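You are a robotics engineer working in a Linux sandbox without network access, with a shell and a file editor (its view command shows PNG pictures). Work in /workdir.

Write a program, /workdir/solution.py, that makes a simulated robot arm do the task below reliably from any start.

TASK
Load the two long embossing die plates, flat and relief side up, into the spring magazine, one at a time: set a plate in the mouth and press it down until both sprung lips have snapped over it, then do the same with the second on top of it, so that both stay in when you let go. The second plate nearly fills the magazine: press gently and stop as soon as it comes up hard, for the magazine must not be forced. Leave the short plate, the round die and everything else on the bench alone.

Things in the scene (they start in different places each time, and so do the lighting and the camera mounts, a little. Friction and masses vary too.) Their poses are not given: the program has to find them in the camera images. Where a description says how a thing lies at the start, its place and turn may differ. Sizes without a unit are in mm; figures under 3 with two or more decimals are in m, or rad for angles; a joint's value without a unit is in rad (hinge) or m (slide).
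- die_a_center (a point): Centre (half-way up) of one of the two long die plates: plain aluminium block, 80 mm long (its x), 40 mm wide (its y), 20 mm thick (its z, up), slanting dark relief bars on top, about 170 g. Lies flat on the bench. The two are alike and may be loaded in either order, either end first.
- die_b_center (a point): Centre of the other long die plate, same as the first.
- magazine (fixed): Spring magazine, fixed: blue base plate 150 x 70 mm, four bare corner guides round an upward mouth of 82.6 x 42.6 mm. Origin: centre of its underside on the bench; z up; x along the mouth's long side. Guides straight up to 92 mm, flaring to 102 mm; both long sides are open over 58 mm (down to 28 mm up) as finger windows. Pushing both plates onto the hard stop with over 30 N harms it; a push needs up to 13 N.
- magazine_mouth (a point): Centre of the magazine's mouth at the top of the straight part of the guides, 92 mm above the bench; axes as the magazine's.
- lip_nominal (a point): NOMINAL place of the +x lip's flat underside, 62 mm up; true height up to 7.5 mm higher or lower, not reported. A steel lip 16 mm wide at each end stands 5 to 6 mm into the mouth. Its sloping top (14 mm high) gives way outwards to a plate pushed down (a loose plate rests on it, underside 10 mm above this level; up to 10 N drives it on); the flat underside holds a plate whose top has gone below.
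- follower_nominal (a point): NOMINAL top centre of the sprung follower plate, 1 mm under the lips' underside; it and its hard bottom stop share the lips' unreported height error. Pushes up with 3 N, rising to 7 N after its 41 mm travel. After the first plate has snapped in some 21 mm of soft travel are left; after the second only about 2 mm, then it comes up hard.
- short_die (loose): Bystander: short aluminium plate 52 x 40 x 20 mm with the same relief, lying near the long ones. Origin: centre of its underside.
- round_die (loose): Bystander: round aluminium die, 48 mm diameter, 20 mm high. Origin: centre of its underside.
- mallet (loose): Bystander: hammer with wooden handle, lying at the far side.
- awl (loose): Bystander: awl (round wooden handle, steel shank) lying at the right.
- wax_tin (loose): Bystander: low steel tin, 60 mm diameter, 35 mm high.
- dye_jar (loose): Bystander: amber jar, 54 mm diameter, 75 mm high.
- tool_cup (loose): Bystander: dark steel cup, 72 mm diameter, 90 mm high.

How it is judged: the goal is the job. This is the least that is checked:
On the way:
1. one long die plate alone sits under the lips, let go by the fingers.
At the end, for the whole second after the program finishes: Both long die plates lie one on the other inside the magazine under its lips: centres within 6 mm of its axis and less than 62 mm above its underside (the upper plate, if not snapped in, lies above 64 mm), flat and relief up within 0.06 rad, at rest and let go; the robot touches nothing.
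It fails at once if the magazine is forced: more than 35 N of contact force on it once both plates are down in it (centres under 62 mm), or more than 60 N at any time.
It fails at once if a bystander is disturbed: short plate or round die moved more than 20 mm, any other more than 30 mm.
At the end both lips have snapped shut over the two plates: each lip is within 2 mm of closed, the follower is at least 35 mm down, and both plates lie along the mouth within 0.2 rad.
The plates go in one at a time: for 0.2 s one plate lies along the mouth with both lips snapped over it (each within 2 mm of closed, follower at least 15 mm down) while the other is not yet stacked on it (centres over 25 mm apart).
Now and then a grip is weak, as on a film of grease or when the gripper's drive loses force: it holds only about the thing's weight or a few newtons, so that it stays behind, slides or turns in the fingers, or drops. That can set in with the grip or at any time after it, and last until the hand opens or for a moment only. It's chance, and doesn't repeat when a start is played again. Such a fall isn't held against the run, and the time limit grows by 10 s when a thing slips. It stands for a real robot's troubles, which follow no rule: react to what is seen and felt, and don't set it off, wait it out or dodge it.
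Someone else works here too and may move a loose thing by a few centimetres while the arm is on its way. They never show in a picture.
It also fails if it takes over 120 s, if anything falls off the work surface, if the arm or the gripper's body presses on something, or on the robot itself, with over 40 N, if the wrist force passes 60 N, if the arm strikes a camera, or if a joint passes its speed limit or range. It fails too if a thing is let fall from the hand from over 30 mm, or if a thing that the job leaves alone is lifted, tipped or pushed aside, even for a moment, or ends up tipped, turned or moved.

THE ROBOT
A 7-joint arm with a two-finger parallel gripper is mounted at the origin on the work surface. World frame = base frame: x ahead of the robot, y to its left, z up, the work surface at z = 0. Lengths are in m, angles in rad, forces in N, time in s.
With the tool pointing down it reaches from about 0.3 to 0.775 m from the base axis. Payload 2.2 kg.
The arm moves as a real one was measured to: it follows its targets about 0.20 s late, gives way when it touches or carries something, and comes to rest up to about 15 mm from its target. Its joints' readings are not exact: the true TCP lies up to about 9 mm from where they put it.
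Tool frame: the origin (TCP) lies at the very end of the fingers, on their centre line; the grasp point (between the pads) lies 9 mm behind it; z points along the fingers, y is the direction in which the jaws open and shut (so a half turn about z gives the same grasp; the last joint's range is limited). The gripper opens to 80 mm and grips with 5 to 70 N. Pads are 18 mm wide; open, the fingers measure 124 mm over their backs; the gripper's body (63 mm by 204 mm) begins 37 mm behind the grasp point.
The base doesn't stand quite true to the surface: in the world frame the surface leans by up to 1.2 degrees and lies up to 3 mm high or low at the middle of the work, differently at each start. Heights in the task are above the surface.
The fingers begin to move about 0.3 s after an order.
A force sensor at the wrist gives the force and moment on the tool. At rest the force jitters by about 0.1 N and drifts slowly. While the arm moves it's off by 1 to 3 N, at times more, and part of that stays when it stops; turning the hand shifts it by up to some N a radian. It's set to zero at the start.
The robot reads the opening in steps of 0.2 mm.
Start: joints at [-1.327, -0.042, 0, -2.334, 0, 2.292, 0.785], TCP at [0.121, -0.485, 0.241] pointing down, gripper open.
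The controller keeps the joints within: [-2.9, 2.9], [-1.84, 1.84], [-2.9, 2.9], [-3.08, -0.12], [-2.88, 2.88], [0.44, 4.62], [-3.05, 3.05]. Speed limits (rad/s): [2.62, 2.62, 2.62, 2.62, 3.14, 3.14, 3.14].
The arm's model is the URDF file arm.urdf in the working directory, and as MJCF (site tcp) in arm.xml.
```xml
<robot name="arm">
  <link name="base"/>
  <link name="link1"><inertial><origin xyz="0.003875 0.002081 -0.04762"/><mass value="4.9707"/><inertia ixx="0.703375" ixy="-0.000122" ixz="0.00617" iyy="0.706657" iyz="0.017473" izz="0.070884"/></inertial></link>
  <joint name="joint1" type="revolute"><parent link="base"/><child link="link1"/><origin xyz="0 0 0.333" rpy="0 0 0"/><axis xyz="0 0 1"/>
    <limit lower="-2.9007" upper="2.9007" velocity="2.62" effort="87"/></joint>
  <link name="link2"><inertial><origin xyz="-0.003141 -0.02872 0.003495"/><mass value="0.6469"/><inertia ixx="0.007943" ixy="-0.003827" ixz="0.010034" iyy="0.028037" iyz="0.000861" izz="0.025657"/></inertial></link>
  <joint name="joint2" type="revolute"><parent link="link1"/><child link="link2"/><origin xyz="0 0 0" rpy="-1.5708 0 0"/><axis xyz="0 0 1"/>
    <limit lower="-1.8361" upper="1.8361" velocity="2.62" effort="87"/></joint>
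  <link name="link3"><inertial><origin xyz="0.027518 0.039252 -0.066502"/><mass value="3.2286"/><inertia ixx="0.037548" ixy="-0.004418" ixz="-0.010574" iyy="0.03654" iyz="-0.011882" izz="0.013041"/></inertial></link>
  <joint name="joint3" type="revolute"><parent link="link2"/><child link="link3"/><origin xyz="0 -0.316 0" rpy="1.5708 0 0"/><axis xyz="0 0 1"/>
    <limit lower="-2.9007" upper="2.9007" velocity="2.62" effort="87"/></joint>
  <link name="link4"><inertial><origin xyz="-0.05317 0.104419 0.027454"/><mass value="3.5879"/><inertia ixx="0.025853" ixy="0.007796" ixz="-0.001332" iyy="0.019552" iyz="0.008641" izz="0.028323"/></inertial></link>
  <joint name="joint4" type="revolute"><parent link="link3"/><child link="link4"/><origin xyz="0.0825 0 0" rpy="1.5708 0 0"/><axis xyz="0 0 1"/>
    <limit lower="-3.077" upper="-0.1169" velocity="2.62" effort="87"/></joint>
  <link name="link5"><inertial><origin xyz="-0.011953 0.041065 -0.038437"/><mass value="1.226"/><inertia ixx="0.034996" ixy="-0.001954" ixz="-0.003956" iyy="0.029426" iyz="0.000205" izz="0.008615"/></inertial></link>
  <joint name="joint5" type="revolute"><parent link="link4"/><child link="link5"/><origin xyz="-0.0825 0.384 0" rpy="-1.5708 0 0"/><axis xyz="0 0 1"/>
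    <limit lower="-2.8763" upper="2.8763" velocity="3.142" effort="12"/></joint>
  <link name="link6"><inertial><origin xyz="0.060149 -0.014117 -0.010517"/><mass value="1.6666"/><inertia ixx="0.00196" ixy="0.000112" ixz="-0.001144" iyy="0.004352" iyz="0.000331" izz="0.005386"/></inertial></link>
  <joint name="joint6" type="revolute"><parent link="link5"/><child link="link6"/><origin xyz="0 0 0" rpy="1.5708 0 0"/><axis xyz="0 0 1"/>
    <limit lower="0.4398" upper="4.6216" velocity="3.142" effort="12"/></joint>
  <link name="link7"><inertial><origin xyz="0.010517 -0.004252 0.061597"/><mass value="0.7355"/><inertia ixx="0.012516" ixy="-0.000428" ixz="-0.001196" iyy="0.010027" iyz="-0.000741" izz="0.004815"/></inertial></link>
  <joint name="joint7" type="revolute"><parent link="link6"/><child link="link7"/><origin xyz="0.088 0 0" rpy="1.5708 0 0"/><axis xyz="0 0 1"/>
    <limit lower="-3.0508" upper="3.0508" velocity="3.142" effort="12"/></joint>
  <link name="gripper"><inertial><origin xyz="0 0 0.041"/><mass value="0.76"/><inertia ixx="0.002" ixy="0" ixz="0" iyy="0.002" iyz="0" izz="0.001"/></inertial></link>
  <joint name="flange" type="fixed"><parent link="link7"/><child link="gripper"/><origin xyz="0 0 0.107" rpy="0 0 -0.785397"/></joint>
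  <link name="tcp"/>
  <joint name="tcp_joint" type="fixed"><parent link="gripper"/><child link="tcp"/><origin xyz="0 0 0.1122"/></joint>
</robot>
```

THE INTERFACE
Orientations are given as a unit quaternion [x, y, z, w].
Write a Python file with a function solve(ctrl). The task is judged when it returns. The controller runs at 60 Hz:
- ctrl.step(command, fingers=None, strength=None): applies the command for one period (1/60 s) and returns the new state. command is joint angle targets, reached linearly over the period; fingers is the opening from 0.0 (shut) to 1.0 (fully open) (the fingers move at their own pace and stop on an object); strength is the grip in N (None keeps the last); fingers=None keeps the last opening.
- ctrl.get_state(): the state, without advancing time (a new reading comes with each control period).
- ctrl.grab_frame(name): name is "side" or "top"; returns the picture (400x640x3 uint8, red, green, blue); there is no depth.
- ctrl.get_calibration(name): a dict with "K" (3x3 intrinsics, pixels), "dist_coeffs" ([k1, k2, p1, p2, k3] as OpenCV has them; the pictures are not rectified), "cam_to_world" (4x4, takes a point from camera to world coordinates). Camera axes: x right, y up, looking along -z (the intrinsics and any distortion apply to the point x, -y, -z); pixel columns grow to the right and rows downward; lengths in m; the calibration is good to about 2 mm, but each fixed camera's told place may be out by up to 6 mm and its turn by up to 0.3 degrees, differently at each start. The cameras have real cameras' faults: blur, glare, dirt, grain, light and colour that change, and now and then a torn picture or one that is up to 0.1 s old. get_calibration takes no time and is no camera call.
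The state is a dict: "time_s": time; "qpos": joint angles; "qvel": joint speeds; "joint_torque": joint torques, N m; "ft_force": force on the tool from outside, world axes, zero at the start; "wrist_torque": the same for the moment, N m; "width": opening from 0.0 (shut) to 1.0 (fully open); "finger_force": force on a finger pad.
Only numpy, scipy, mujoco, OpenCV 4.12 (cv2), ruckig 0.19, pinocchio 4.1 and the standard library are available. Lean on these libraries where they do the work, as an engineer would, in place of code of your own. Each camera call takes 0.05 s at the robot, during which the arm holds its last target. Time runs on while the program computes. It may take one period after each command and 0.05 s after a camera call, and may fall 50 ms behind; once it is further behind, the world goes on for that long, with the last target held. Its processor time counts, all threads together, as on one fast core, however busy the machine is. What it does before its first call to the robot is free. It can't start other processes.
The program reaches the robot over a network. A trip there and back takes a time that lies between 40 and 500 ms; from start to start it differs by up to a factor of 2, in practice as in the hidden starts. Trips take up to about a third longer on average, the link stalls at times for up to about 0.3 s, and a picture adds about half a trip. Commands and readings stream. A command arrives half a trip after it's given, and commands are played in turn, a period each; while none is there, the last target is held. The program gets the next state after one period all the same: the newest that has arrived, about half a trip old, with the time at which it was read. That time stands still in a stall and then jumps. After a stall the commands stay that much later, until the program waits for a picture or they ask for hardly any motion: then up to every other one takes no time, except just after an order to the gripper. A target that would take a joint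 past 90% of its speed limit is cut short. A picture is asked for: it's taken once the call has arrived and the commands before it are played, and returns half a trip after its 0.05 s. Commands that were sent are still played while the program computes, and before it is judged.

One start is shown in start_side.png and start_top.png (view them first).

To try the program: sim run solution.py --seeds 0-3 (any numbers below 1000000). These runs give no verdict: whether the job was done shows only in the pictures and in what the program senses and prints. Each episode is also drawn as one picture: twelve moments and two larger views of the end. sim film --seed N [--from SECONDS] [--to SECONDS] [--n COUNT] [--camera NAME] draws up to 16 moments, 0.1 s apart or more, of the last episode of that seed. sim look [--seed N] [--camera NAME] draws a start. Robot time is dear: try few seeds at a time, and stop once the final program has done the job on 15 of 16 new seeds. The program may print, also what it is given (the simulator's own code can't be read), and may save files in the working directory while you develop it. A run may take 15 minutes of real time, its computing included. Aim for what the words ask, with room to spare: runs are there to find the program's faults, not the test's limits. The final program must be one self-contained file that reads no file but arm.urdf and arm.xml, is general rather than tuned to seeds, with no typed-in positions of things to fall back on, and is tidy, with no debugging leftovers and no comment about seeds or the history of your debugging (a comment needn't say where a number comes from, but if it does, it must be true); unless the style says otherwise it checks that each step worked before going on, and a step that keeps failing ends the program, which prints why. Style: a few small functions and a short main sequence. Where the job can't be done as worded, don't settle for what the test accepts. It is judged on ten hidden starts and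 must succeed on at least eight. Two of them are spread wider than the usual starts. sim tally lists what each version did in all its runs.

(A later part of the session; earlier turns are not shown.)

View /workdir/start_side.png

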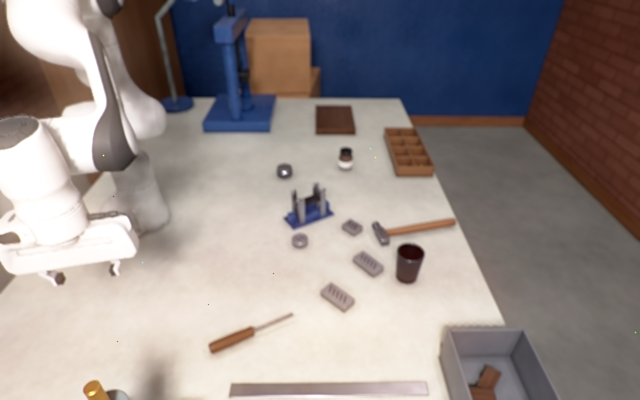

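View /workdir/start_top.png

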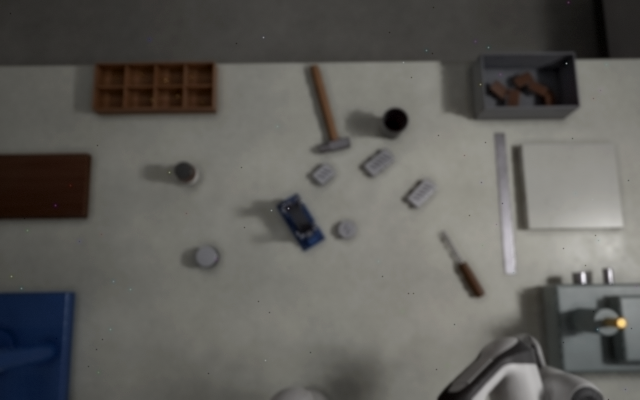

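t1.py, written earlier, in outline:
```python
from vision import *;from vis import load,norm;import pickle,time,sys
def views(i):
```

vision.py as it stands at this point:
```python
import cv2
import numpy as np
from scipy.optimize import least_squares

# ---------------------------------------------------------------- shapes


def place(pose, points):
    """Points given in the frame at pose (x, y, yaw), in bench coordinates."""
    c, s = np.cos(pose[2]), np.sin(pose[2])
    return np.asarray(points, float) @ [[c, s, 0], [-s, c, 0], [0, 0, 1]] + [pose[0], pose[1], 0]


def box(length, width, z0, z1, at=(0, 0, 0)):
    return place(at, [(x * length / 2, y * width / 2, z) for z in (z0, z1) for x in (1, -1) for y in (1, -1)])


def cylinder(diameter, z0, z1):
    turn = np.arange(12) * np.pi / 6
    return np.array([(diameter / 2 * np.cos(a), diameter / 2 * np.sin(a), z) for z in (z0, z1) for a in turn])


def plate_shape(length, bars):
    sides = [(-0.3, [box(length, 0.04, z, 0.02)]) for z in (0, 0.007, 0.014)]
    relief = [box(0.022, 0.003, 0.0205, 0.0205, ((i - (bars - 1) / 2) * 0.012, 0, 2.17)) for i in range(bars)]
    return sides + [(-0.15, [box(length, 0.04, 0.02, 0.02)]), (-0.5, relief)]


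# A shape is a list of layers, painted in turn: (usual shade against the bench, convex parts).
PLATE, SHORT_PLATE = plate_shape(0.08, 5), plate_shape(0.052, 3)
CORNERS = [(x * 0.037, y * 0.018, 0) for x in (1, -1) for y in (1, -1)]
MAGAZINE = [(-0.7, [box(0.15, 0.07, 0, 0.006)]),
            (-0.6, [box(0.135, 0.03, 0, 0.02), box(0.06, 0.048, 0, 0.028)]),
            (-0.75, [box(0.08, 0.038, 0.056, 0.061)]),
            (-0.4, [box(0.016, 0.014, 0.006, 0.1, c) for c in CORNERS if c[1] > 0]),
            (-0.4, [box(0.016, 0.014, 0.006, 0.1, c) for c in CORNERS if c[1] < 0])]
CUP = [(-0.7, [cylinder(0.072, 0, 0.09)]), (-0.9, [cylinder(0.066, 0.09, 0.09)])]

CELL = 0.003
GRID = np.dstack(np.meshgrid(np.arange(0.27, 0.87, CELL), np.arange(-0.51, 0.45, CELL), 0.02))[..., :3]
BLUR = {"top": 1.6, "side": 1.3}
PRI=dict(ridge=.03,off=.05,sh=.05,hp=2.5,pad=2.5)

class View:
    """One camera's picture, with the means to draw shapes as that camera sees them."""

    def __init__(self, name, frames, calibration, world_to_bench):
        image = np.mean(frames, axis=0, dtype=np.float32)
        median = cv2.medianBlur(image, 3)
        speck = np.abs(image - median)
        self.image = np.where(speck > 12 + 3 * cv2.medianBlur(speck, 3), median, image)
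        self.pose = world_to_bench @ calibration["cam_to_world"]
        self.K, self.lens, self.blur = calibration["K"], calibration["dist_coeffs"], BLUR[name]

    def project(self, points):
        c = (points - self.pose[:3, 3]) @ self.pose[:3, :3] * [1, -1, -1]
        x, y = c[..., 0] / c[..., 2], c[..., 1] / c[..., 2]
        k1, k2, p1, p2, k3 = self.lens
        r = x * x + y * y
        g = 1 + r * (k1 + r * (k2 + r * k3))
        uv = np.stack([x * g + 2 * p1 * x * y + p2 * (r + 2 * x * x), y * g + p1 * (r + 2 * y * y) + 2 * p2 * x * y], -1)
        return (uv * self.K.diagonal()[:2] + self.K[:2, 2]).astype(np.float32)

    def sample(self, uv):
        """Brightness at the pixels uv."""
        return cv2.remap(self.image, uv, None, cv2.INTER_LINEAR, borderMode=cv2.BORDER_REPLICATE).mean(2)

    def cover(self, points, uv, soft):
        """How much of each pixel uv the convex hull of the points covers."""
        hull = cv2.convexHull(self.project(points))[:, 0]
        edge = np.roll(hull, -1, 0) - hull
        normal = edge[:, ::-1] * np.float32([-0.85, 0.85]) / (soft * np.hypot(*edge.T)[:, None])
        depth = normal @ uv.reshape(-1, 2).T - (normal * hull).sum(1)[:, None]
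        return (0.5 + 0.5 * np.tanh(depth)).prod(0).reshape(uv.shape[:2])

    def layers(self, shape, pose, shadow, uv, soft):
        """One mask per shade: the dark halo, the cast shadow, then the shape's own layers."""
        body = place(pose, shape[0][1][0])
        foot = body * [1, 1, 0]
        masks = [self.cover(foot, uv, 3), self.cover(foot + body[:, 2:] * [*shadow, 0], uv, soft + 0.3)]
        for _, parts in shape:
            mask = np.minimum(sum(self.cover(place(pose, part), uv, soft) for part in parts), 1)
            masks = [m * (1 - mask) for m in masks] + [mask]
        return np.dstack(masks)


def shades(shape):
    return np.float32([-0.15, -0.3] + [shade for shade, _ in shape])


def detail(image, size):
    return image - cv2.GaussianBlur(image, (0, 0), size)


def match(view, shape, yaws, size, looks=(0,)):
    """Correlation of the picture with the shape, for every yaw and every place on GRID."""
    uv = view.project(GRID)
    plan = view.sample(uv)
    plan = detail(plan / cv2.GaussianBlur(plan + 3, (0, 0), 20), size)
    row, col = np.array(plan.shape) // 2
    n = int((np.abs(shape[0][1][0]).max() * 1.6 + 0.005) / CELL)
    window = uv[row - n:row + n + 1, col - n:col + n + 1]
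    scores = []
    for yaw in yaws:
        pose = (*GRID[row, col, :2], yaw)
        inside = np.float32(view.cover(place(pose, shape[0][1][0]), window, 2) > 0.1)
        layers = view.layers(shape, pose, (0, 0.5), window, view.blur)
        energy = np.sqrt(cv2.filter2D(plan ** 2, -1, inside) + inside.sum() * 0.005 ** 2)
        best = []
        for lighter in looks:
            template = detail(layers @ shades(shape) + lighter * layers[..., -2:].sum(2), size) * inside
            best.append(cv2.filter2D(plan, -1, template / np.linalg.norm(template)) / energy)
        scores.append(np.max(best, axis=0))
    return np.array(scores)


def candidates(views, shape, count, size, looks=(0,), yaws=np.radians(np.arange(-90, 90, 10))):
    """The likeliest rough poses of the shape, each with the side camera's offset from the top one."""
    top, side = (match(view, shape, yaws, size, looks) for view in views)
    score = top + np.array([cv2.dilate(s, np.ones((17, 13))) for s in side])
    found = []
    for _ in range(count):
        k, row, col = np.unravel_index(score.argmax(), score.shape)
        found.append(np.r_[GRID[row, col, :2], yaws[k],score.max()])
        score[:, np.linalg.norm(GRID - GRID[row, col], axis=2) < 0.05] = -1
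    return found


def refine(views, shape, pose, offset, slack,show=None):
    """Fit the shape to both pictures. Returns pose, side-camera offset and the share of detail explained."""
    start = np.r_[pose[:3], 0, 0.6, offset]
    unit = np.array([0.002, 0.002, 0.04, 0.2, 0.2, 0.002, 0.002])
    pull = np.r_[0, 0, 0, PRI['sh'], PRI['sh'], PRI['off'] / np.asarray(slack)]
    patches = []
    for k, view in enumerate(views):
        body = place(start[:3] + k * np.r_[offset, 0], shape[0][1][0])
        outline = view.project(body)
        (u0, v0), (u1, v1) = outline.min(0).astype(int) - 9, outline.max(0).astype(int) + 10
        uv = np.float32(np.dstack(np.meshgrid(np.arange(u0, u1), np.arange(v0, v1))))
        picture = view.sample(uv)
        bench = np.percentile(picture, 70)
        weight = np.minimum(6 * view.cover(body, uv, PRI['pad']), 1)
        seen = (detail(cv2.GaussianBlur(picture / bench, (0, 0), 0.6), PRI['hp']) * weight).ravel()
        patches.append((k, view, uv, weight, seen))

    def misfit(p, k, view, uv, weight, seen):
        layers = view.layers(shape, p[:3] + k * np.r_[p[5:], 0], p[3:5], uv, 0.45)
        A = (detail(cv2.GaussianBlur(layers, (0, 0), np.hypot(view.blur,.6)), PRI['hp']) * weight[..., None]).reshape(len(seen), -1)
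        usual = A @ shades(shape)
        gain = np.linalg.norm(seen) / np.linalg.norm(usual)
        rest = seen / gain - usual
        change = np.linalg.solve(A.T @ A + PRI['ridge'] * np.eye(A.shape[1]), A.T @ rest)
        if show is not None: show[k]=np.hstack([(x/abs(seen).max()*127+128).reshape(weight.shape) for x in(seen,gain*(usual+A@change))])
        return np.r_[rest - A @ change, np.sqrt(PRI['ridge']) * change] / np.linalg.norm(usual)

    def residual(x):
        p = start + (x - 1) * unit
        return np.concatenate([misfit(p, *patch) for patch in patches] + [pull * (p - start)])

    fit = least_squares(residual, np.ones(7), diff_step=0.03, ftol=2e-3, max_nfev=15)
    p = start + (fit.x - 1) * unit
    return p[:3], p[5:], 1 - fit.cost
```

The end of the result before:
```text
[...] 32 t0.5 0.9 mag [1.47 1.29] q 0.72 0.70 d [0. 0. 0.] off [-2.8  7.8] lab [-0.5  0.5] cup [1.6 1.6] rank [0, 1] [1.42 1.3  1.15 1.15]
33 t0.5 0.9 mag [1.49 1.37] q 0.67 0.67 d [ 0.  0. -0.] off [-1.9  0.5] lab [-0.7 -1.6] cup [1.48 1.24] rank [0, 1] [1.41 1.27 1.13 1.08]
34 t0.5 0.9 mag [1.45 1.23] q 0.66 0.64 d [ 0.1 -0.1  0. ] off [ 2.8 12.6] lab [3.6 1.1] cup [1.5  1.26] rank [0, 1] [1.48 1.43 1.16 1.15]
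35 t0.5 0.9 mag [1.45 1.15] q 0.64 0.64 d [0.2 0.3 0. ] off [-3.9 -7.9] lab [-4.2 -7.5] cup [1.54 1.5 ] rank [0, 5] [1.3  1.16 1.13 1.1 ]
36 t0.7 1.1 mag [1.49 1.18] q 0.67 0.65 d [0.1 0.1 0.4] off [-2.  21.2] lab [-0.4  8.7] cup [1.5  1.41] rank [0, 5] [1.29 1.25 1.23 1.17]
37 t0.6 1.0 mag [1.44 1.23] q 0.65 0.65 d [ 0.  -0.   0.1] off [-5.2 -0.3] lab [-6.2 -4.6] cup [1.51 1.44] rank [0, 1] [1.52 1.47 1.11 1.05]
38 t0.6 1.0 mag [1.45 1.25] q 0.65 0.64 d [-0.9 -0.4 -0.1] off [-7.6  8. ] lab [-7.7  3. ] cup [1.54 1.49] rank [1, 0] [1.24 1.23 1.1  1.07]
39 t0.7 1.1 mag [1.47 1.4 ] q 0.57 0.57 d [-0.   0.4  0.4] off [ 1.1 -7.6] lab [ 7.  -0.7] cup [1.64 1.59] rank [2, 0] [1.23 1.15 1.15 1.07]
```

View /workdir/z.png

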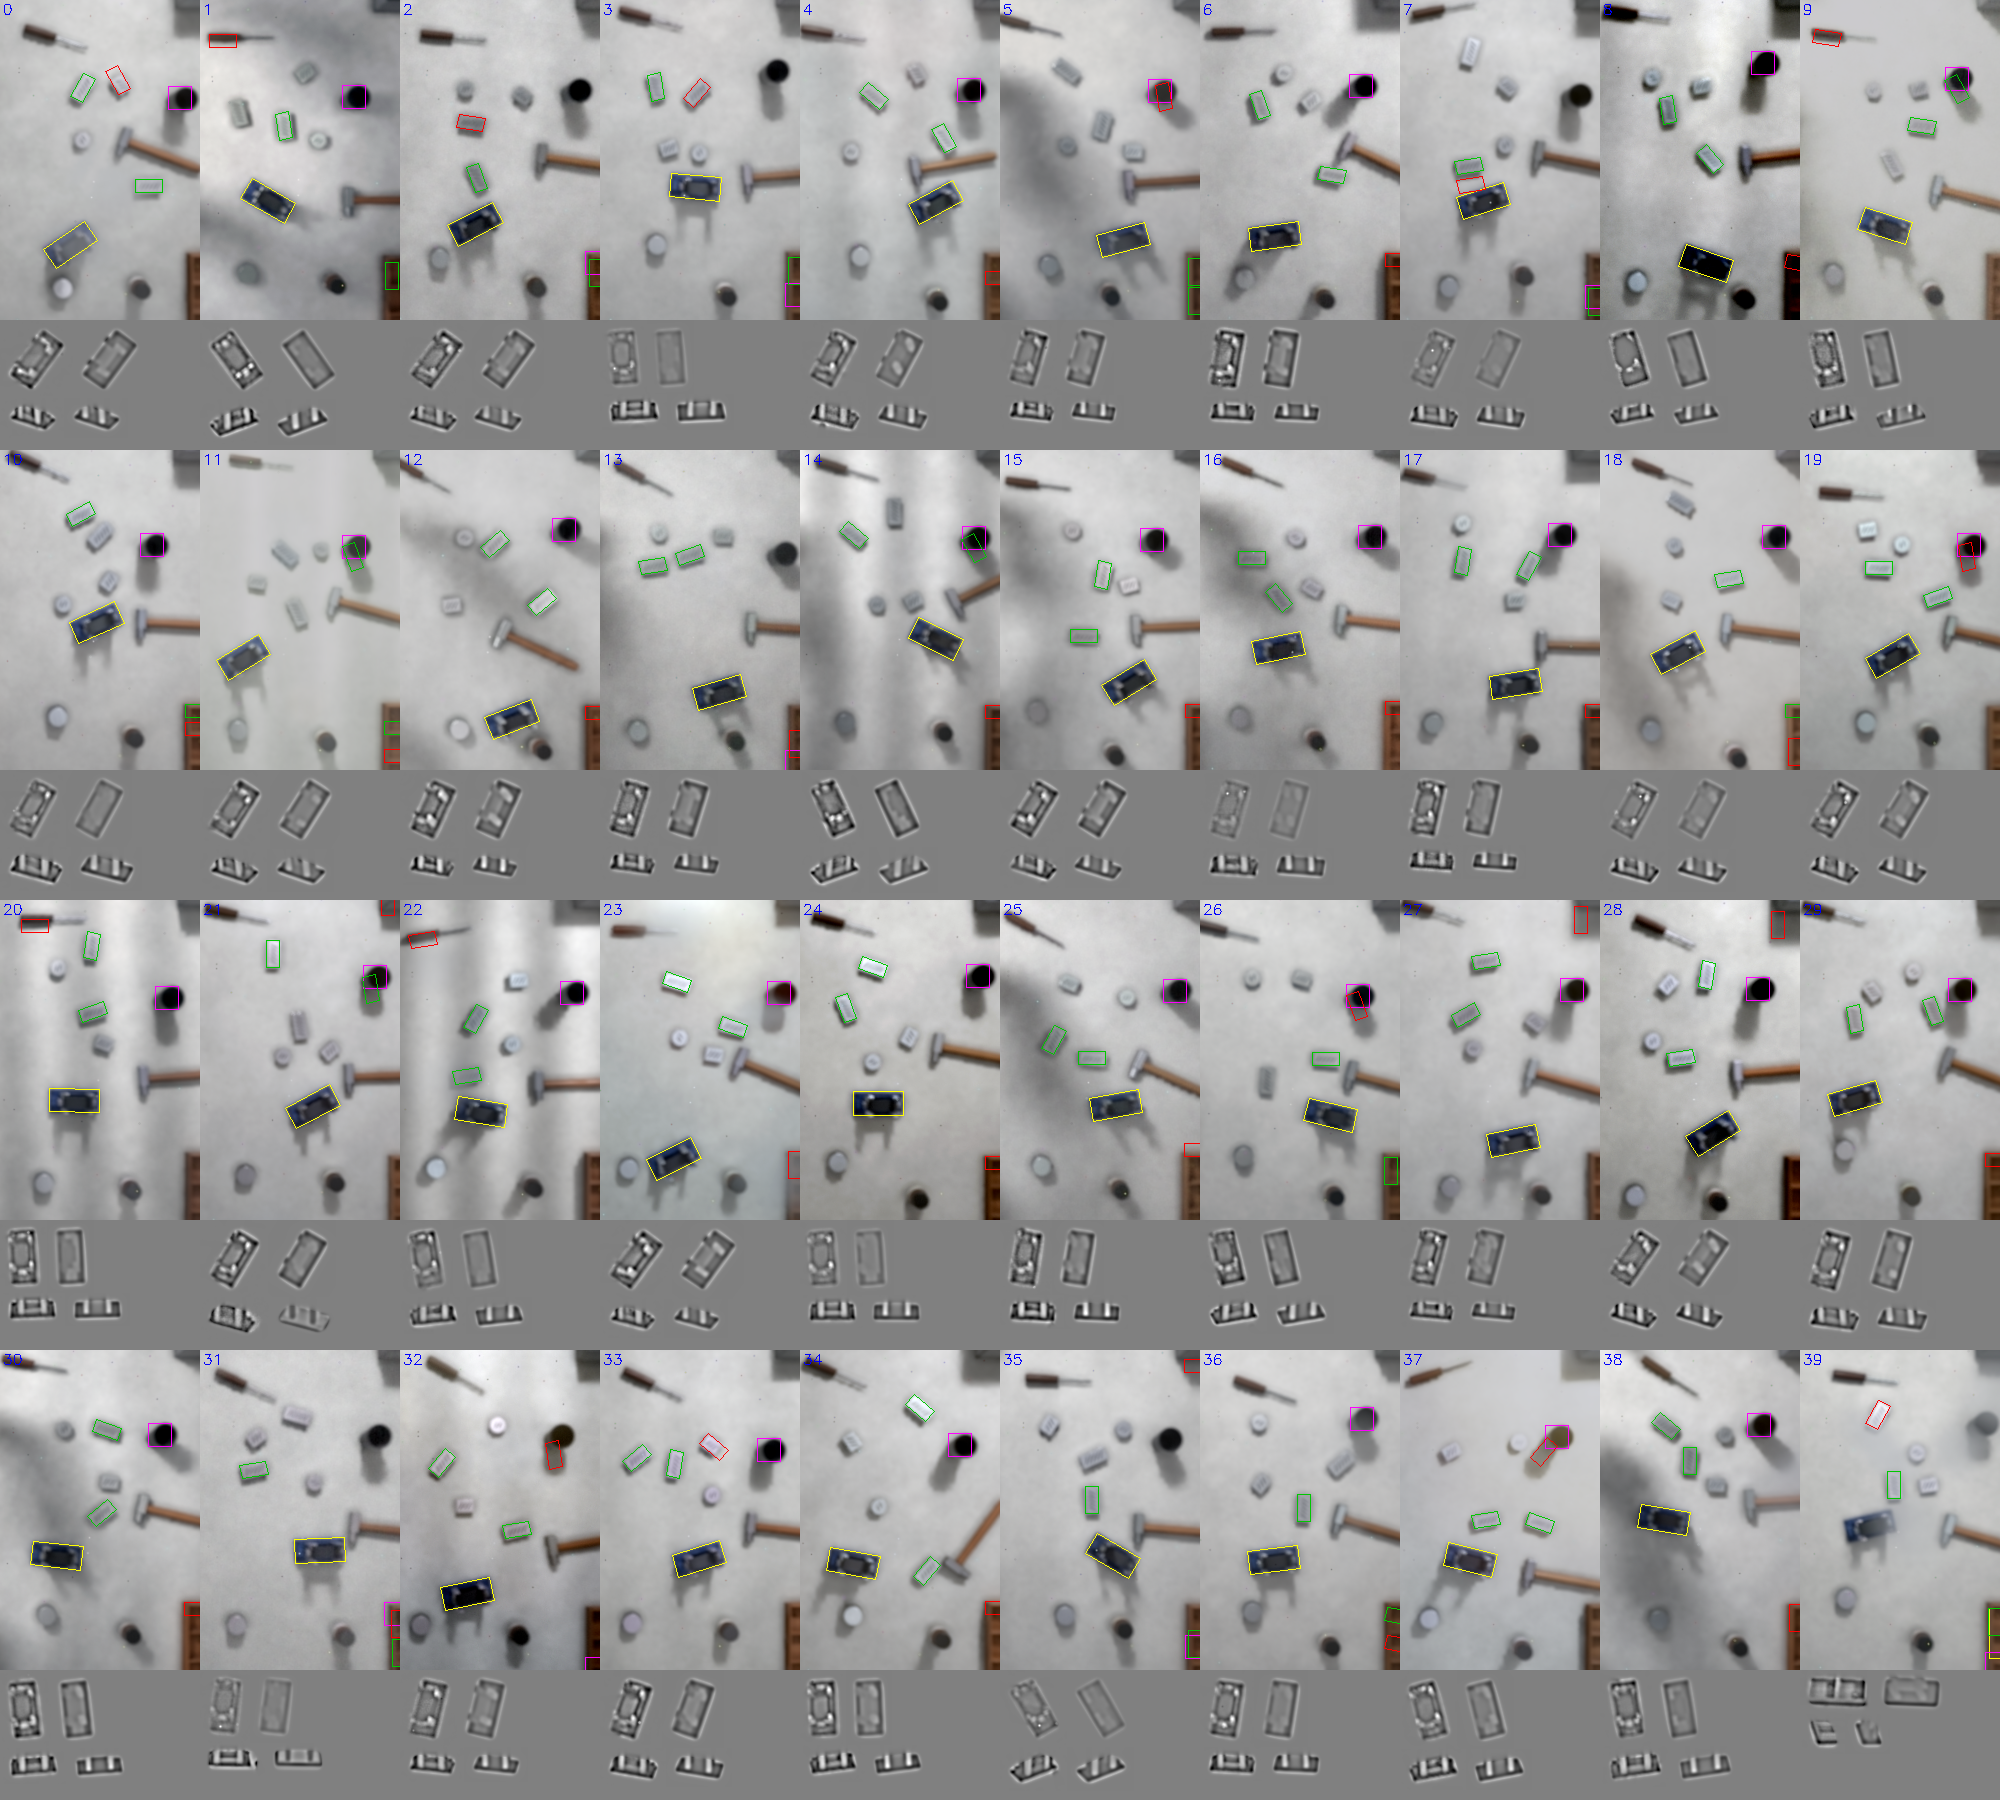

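```bash
cd /workdir; python3 - <<'E'
s=open('vision.py').read()
a=s.index('def candidates');b=s.index('def refine')
s=s[:a]+'''def oddness(view):
    """How far each place on GRID is from the bench's colour."""
    plan = cv2.remap(view.image, view.project(GRID), None, cv2.INTER_LINEAR, borderMode=cv2.BORDER_REPLICATE)
    bench = cv2.medianBlur(np.uint8(plan), 61) + 3.0
    ratio = (cv2.GaussianBlur(plan, (0, 0), 3) + 3) / bench
    return np.abs(ratio.mean(2) - 1), (ratio[..., 2] - ratio[..., 0]) / ratio.mean(2)


def candidates(views, shape, count, size, bonus, looks=(0,), yaws=np.radians(np.arange(-90, 90, 10))):
    """The likeliest rough poses of the shape, each with the side camera's offset from the top one."""
    top, side = (match(view, shape, yaws, size, looks) for view in views)
    score = top + np.array([cv2.dilate(s, np.ones((17, 13))) for s in side]) + bonus
    score[:, :8] = score[:, :, :8] = -9
    found = []
    for _ in range(count):
        k, row, col = np.unravel_index(score.argmax(), score.shape)
        offset = (np.array(cv2.minMaxLoc(side[k, row - 8:row + 9, col - 6:col + 7])[3]) - [6, 8]) * CELL
        found.append(np.r_[GRID[row, col, :2], yaws[k],score.max(),offset])
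        score[:, np.linalg.norm(GRID - GRID[row, col], axis=2) < 0.05] = -9
    return found


'''+s[b:]
s=s.replace('''        body = place(start[:3] + k * np.r_[offset, 0], shape[0][1][0])''','''        body = place(start[:3] + k * np.r_[offset, 0], np.vstack([part for _, parts in shape for part in parts]))''')
open('vision.py','w').write(s)
E
cat > t2.py <<'E'
from t1 import *
from multiprocessing import Pool
def mk(g):
    g={k:v/1e3 for k,v in g.items()};C=lambda s,X,Y:[(x*X,s*Y,0) for x in(1,-1)]
    return [(-.7,[box(.15,.07,0,g['t'])]),(-.6,[box(g['el'],g['ew'],g['t'],g['eh'])]),(-.6,[box(.06,g['sw'],g['t'],.028)]),
      (-.75,[box(g['fl'],g['fw'],.061-g['ft'],.061)]),
      (-.4,[box(g['pl'],g['pw'],g['pz'],g['ph'],c) for c in C(1,g['px'],g['py'])]),
      (-.4,[box(g['ll'],.016,.062,.076,(x*g['lx'],0,0)) for x in(1,-1)]),
      (-.3,[box(g['pl'],g['pw'],g['pz'],g['ph'],c) for c in C(-1,g['px'],g['py'])])]
VV={i:views(i) for i in range(40)}
def init(i):
    V=VV[i];d,b=oddness(V[1]);c=candidates(V,MAGAZINE,2,6,np.clip(cv2.dilate(b,np.ones((17,13))),-.3,.3)-(np.hypot(GRID[...,0],GRID[...,1])>.8))
    return refine(V,MAGAZINE,c[0],c[0][4:],(.01,.012)),c
def f(a):
    i,g,(p,o,_)=a;sh={};return refine(VV[i],mk(g),p,o,(.02,.02),sh),sh
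if __name__=='__main__':
    pool=Pool(4);I=pool.map(init,range(40));print([np.round([c[3] for c in x[1]],2).tolist() for x in I]);P=[x[0] for x in I]
    g=dict(t=6,el=135,ew=30,eh=20,sw=48,fl=80,fw=38,ft=5,pl=16,pw=14,pz=6,ph=100,px=37,py=18,ll=12,lx=42)
    S=list(range(0,40,2))
    def ev(g,S=S): return pool.map(f,[(i,g,P[i]) for i in S])
    for rnd,st in enumerate((4,3,2)):
        R=ev(g,range(40));P=[x[0] for x in R];best=np.mean([x[0][2] for x in ev(g)])
        for k in g:
            for s in(st,-st):
                h={**g,k:g[k]+s}
                if h[k]<=0: continue
                q=np.mean([x[0][2] for x in ev(h)])
                if q>best+.0005: best=q;g=h;break
        print(best,g,flush=True)
    R=ev(g,range(40));P=[x[0] for x in R];pickle.dump(P,open('mag.pkl','wb'))
    d=np.array([P[i][1]-np.mean([b[:2]-a[:2] for a,b in LAB[i]],0) for i in range(40)])*1e3;print(d.mean(0),d.std(0),np.round([p[2] for p in P],2))
    T=[]
    for _,sh in R[:16]:
        w=np.full((150,150),128.);y=0
        for k in(0,1):a=sh[k][:150-y,:150];w[y:y+a.shape[0],:a.shape[1]]=a;y+=a.shape[0]
        T.append(cv2.resize(w.clip(0,255).astype(np.uint8),None,fx=3,fy=3))
    cv2.imwrite('z.png',cv2.vconcat([cv2.hconcat(T[r*4:r*4+4]) for r in range(4)]))
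E
time OMP_NUM_THREADS=1 python3 t2.py
```

View /workdir/z.png

```text
[[1.61, 1.16], [1.69, 1.29], [1.76, 1.13], [1.73, 1.06], [1.71, 1.04], [1.78, 1.21], [1.81, 1.11], [1.79, 1.17], [1.76, 1.12], [1.71, 1.17], [1.66, 1.15], [1.62, 1.01], [1.59, 1.07], [1.81, 1.11], [1.64, 1.17], [1.78, 1.16], [1.8, 1.1], [1.83, 0.97], [1.67, 1.07], [1.8, 1.09], [1.84, 1.1], [1.79, 1.22], [1.76, 1.07], [1.61, 1.19], [1.71, 1.05], [1.83, 1.18], [1.68, 1.17], [1.8, 1.14], [1.77, 1.1], [1.68, 1.15], [1.75, 1.1], [1.78, 1.05], [1.77, 1.14], [1.79, 1.11], [1.75, 1.17], [1.75, 1.14], [1.79, 1.3], [1.74, 1.04], [1.75, 1.14], [1.7, 1.11]]
0.6985189507290643 {'t': 10, 'el': 139, 'ew': 26, 'eh': 24, 'sw': 44, 'fl': 80, 'fw': 34, 'ft': 1, 'pl': 12, 'pw': 10, 'pz': 10, 'ph': 96, 'px': 37, 'py': 22, 'll': 8, 'lx': 46}
0.7534019164110523 {'t': 7, 'el': 139, 'ew': 29, 'eh': 27, 'sw': 41, 'fl': 83, 'fw': 31, 'ft': 1, 'pl': 15, 'pw': 7, 'pz': 10, 'ph': 93, 'px': 37, 'py': 22, 'll': 8, 'lx': 49}
0.7677093650970184 {'t': 5, 'el': 139, 'ew': 29, 'eh': 29, 'sw': 41, 'fl': 83, 'fw': 31, 'ft': 1, 'pl': 15, 'pw': 5, 'pz': 10, 'ph': 91, 'px': 37, 'py': 22, 'll': 8, 'lx': 49}
[-1.7958591   2.35430546] [1.61829045 5.70984669] [0.78 0.7  0.83 0.63 0.79 0.72 0.81 0.75 0.78 0.77 0.76 0.78 0.74 0.71
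 0.77 0.8  0.78 0.69 0.75 0.82 0.73 0.81 0.7  0.84 0.64 0.67 0.79 0.77
 0.79 0.78 0.82 0.72 0.84 0.79 0.71 0.69 0.78 0.7  0.75 0.74]

real	1m6.634s
user	3m37.307s
sys	0m0.934s
```

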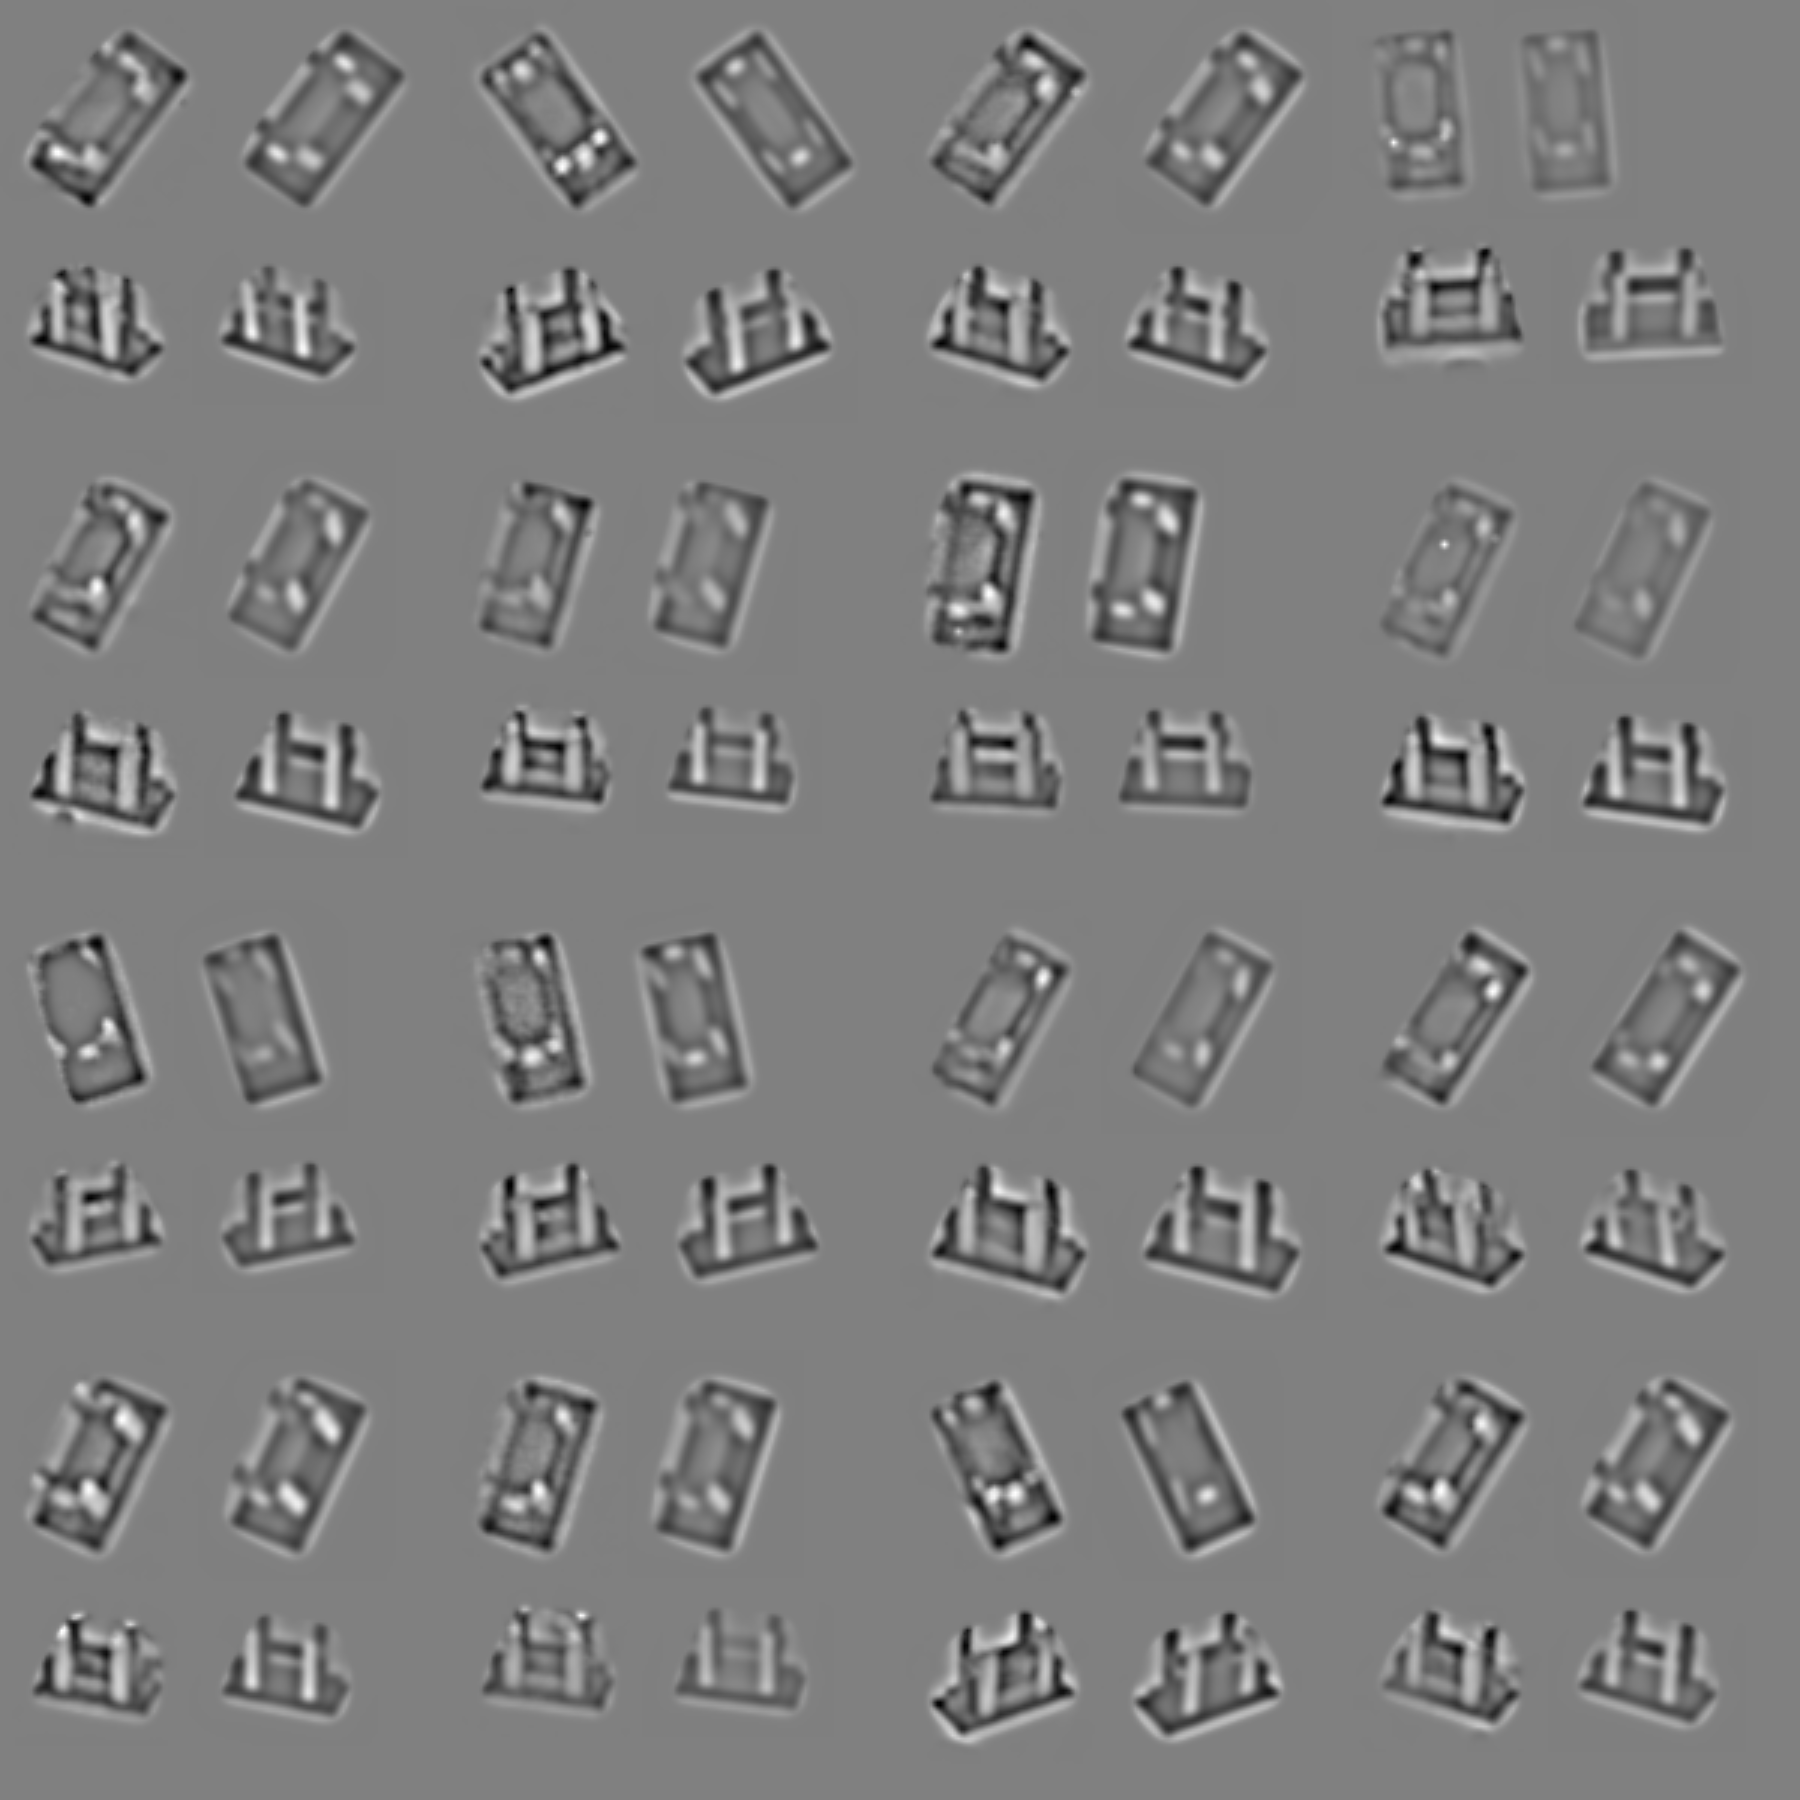

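```bash
cd /workdir; python3 - <<'E'
s=open('vision.py').read()
a=s.index('CORNERS =');b=s.index('CUP =')
s=s[:a]+'''MAGAZINE = [(-0.7, [box(0.15, 0.07, 0, 0.005)]),
            (-0.6, [box(0.139, 0.029, 0.005, 0.029)]),
            (-0.6, [box(0.06, 0.042, 0.005, 0.028)]),
            (-0.75, [box(0.082, 0.032, 0.06, 0.061)]),
            (-0.4, [box(0.015, 0.006, 0.01, 0.093, (x, 0.022, 0)) for x in (-0.037, 0.037)]),
            (-0.4, [box(0.008, 0.016, 0.062, 0.076, (x, 0, 0)) for x in (-0.049, 0.049)]),
            (-0.3, [box(0.015, 0.006, 0.01, 0.093, (x, -0.022, 0)) for x in (-0.037, 0.037)])]
'''+s[b:]
open('vision.py','w').write(s)
E
cat > t3.py <<'E'
from t1 import *
import vision
from multiprocessing import Pool
FAR=np.hypot(GRID[...,0],GRID[...,1])>.8
def one(i):
    V=views(i);t=time.process_time()
    dt,bt=oddness(V[0]);ds,bs=oddness(V[1])
    c=candidates(V,MAGAZINE,1,6,np.clip(cv2.dilate(bs,np.ones((17,13))),-.3,.3)-FAR)[0]
    mp,off,mq=refine(V,MAGAZINE,c,c[4:],(.02,.02))
    cup=candidates(V,CUP,2,8,dt-2*abs(bt)-(np.hypot(*(GRID[...,:2]-mp[:2]).T).T<.1)-(GRID[...,1]>.2),yaws=[0])
    C=candidates(V,PLATE,5,2.5,-3*np.maximum(dt-.28,0)-3*np.maximum(abs(bt)-.12,0)-FAR-(np.hypot(*(GRID[...,:2]-mp[:2]).T).T<.07),(-.05,.25))
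    t1=time.process_time()-t
    rank=[int(np.argmin([np.hypot(*(c[:2]-a[:2])) for c in C])) if min(np.hypot(*(c[:2]-a[:2])) for c in C)<.02 else -1 for a,b in LAB[i]]
    F=[refine(V,PLATE,c,c[4:],(.01,.01)) for c in C];t2=time.process_time()-t
    e=[((F[r][0]-a[:3])*[1e3,1e3,57.3]+90)%180-90 for r,(a,b) in zip(rank,LAB[i])]
    eo=[(F[r][1]-(b-a)[:2])*1e3 for r,(a,b) in zip(rank,LAB[i])]
    s='%d t%.1f %.1f cup %s rank %s %s q %s other %.2f e %s %s'%(i,t1,t2,np.round([c[3] for c in cup],2),rank,np.round([c[3] for c in C[:4]],2),np.round([F[r][2] for r in rank],2),max(F[k][2] for k in range(5) if k not in rank),np.round(e,1).ravel(),np.round(eo,0).ravel())
    return s,mp,cup[0],e
if __name__=='__main__':
    np.set_printoptions(suppress=True)
    r=Pool(4).map(one,range(40))
    for x in r:print(x[0])
    print(np.percentile(np.abs([x[3] for x in r]),[50,90,100],axis=(0,1)))
    for i,(_,mp,cup,_) in enumerate(r):
        for a,b in LAB[i]:
            for n,pts in(('mag',place(mp,np.array([(x,y,0) for x in np.r_[-.05:-.028:.002,.029:.051:.002] for y in(-.03,0,.03)]))),('cup',place(cup,cylinder(.072,0,0)))):
                l=place((0,0,-a[2]),pts-[a[0],a[1],0]);k=(abs(l[:,0])<.036)&(abs(l[:,1])<.11)
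                if k.any(): print(i,n,'dy needed %.0f'%(110-1e3*abs(l[k,1]).min()),'min|x| %.0f'%(1e3*abs(l[k,0]).min()),np.round(l[k,0].min(),3),np.round(l[k,0].max(),3))
E
time OMP_NUM_THREADS=1 python3 t3.py
```

```text
0 t1.0 1.6 cup [2.03 1.31] rank [0, 1] [1.48 1.38 1.13 0.99] q [0.93 0.91] other 0.70 e [-0.2  0.3  0.1  0.1 -0.1  1.8] [ 0. -0.  3. -0.]
1 t0.8 1.7 cup [1.88 1.45] rank [0, 2] [1.19 0.99 0.97 0.96] q [0.73 0.62] other 0.68 e [ 2.6  1.  -0.5  2.5  2.8 -2.1] [-2. -2. -1. -5.]
2 t0.8 1.5 cup [2.35 1.62] rank [0, 4] [1.11 0.94 0.91 0.89] q [0.92 0.91] other 0.69 e [ 0.2 -0.2  0.4 -0.3  1.  -0.1] [-0. -1.  0. -1.]
3 t1.0 1.6 cup [2.13 1.49] rank [0, 1] [1.16 1.14 1.02 0.98] q [0.9  0.95] other 0.61 e [ 0.1 -0.9  0.3 -0.3  0.6  0.2] [-0. -1.  0. -2.]
4 t0.9 1.6 cup [2.02 1.49] rank [0, 1] [1.32 1.14 1.   0.9 ] q [0.93 0.7 ] other 0.54 e [-0.1  0.2 -0.2 -0.3  0.   1.6] [  0.  -0. -11.  -2.]
5 t1.0 1.8 cup [2.15 1.52] rank [0, 3] [1.02 1.   0.99 0.99] q [0.9  0.84] other 0.65 e [ 0.2  0.2  0.6 -0.1 -0.6  1.3] [-0. -3.  1. -5.]
6 t0.9 1.5 cup [2.28 1.34] rank [0, 1] [1.33 1.31 0.97 0.94] q [0.83 0.95] other 0.67 e [-1.  -0.5 -1.  -0.2 -0.3 -0.1] [3. 0. 1. 1.]
7 t0.8 1.6 cup [1.8  1.39] rank [0, 1] [1.27 1.17 1.1  1.03] q [0.91 0.88] other 0.71 e [ 0.9 -0.2  0.1 -0.3  0.6  0.1] [-3. -1.  0. -1.]
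8 t0.8 1.4 cup [2.28 1.61] rank [0, 1] [1.32 1.24 0.9  0.89] q [0.93 0.9 ] other 0.62 e [-0.2  0.1  0.3  0.1  0.6 -0.2] [-1. -2. -1. -2.]
9 t0.9 1.5 cup [2.11 1.39] rank [2, 0] [1.18 1.06 1.06 0.95] q [0.84 0.93] other 0.63 e [ 0.1 -0.4  1.1  0.   0.6 -0.2] [-1. -2. -0. -3.]
10 t0.8 1.5 cup [2.13 1.51] rank [0, 1] [1.27 1.17 0.99 0.97] q [0.92 0.94] other 0.76 e [0.2 0.  0.4 0.1 0.2 0.5] [-1. -1. -0. -1.]
11 t0.8 1.5 cup [2.22 1.31] rank [2, 0] [1.14 1.04 1.   0.96] q [0.75 0.72] other 0.67 e [-1.  -0.7 -0.4 -0.3 -0.3  0.1] [-37.  13. -24.  30.]
12 t0.8 1.3 cup [2.11 1.28] rank [1, 0] [1.47 1.38 1.06 1.  ] q [0.88 0.9 ] other 0.60 e [-0.3  0.3  0.8 -0.4  0.4  1.4] [-0. -1.  0. -0.]
13 t0.8 1.5 cup [2.16 1.38] rank [0, 1] [1.31 1.24 0.99 0.97] q [0.9  0.88] other 0.72 e [ 0.3 -0.3  0.3  0.5 -0.4 -0.2] [-2.  0. -2. -3.]
14 t0.8 1.8 cup [2.16 1.43] rank [0, 1] [1.18 0.98 0.97 0.88] q [0.88 0.89] other 0.64 e [-1.1 -1.3 -0.3  0.4  0.5  0. ] [ 1. -3. -3. -2.]
15 t0.8 1.6 cup [2.2  1.62] rank [0, 1] [1.48 1.47 1.02 0.98] q [0.94 0.93] other 0.77 e [-0.3 -0.1  0.1 -0.3 -0.5  0.4] [ 0. -0. -1.  0.]
16 t0.8 1.5 cup [2.37 1.31] rank [0, 1] [1.46 1.34 1.04 0.95] q [0.83 0.79] other 0.66 e [-1.  -0.5  0.8 -0.8 -0.3  0.9] [-1. -0.  2. -0.]
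17 t0.8 1.4 cup [2.31 1.27] rank [1, 0] [1.4  1.27 0.92 0.91] q [0.86 0.8 ] other 0.67 e [-0.5  0.6  1.1  0.1  0.5  0.9] [ 1. -0.  1. -3.]
18 t0.8 1.5 cup [1.97 1.48] rank [0, 2] [1.15 1.05 1.04 0.99] q [0.91 0.87] other 0.70 e [-0.3  0.5  0.6 -3.1  0.5  0.9] [-1. -0.  2. -1.]
19 t0.8 1.4 cup [1.69 1.42] rank [0, 1] [1.42 1.27 1.   0.97] q [0.94 0.92] other 0.58 e [ 0.2 -0.3  0.1  0.   0.2  0.5] [ 0. -1. -0. -1.]
20 t0.8 1.5 cup [2.06 1.66] rank [0, 1] [1.29 1.19 1.01 0.98] q [0.89 0.9 ] other 0.67 e [-0.2  0.7  1.   1.  -0.2  0.4] [ 1. -1. -1. -2.]
21 t0.9 1.7 cup [1.75 1.52] rank [0, 2] [1.18 1.03 1.01 0.99] q [0.89 0.72] other 0.66 e [-0.1  0.8 -0.6  0.5  0.2  0.2] [-0. -1.  6.  1.]
22 t0.9 1.5 cup [2.08 1.37] rank [0, 1] [1.4  1.34 1.05 1.  ] q [0.84 0.78] other 0.80 e [-1.3  0.9  0.3 -1.3  0.1  0.6] [ 2. -1. -1. -0.]
23 t0.8 1.6 cup [1.48 1.18] rank [1, 0] [1.39 1.3  0.97 0.91] q [0.9  0.92] other 0.72 e [-0.1  0.2  0.7 -0.3  0.2  0.4] [ 0. -0.  2. -2.]
24 t0.8 1.4 cup [2.21 1.43] rank [0, 1] [1.35 1.31 1.06 0.93] q [0.95 0.83] other 0.66 e [-0.   0.1  0.  -0.1  0.2  0.2] [ -0.  -2. -12.  35.]
25 t0.9 1.5 cup [2.27 1.49] rank [1, 0] [1.49 1.49 0.98 0.96] q [0.86 0.85] other 0.60 e [ 0.2 -0.1  0.5 -0.2  0.2  1.1] [ 1. -1. -2.  1.]
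26 t0.9 1.5 cup [1.63 1.49] rank [0, 3] [1.39 0.98 0.95 0.95] q [0.89 0.83] other 0.75 e [ 0.1 -0.3 -0.6  0.3  0.7 -1.2] [ 4. 33. -0. -1.]
27 t0.8 1.5 cup [1.73 1.38] rank [0, 1] [1.24 1.18 1.06 1.04] q [0.95 0.95] other 0.66 e [-0.3  0.2  0.8 -0.3  0.3  0.1] [ 1. -1.  0. -1.]
28 t0.8 1.5 cup [2.3  1.56] rank [0, 1] [1.46 1.41 1.03 0.99] q [0.94 0.86] other 0.72 e [ 0.   0.3  0.2 -0.4  1.   0.6] [-1. -0.  0. -6.]
29 t0.8 1.3 cup [1.62 1.36] rank [0, 1] [1.49 1.31 1.03 1.  ] q [0.94 0.89] other 0.70 e [-0.1  0.4 -0.3 -0.1 -0.  -0.2] [-1. -3.  0. -0.]
30 t0.9 1.6 cup [2.48 1.46] rank [0, 1] [1.43 1.15 1.01 0.93] q [0.9  0.94] other 0.68 e [ 0.1 -0.5  0.8 -0.8 -1.1  0.1] [-1. -1.  1.  2.]
31 t0.8 1.6 cup [2.23 1.54] rank [1, 0] [1.28 1.03 1.03 1.  ] q [0.68 0.79] other 0.63 e [-0.3  0.3 -0.3  0.5 -0.2  0.4] [-12.  32.   4.  32.]
32 t0.8 1.4 cup [1.41 1.29] rank [0, 1] [1.42 1.3  1.02 1.02] q [0.94 0.94] other 0.79 e [ 0.3 -0.3  0.6 -0.   0.4  0.1] [ 1. -1. -0. -2.]
33 t0.8 1.5 cup [2.27 1.43] rank [0, 1] [1.41 1.27 1.13 0.97] q [0.88 0.95] other 0.68 e [-0.2  0.3  0.7 -0.1  0.3 -0.2] [ 2.  0.  0. -2.]
34 t0.8 1.4 cup [2.43 1.38] rank [0, 1] [1.48 1.43 1.08 1.07] q [0.91 0.91] other 0.67 e [ 0.2 -0.1 -0.5  0.1 -0.2 -0. ] [-0.  0.  0.  0.]
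35 t0.8 1.3 cup [2.3  1.56] rank [0, 1] [1.3  1.07 0.98 0.96] q [0.89 0.92] other 0.68 e [0.3 0.4 0.4 0.6 0.  0.3] [-0.  0. -1. -1.]
36 t0.8 1.4 cup [2.04 1.46] rank [0, 2] [1.29 1.14 1.03 0.95] q [0.91 0.59] other 0.70 e [-0.2 -0.1  0.2  0.7 -1.  -0.6] [-0. -1.  9. -9.]
37 t0.8 1.3 cup [1.45 1.26] rank [0, 1] [1.52 1.47 1.05 1.03] q [0.91 0.93] other 0.57 e [-1.8  0.1 -0.  -0.2 -0.  -0.1] [ 4. -1. -1. -3.]
38 t0.7 1.6 cup [1.77 1.42] rank [1, 0] [1.14 1.08 0.96 0.95] q [0.92 0.66] other 0.51 e [-1.7 -1.8 -0.5  3.8  2.5 -4.9] [ 1.  3.  4. -3.]
39 t0.8 1.7 cup [1.63 1.2 ] rank [1, 0] [1.23 1.15 1.06 0.97] q [0.89 0.87] other 0.72 e [-0.3  0.3 -0.2  0.1 -0.1  1.1] [ 0. -1. -0.  0.]
[[0.2552706  0.31458681 0.40440089]
 [1.15233755 0.96436868 1.12592523]
 [3.83047325 2.8332978  4.92353009]]
7 mag dy needed 23 min|x| 7 -0.027 -0.007
22 mag dy needed 43 min|x| 1 -0.025 0.005
29 cup dy needed 70 min|x| 2 -0.03 0.02
37 mag dy needed 16 min|x| 19 -0.035 -0.019

real	0m18.401s
user	1m1.242s
sys	0m0.481s
```

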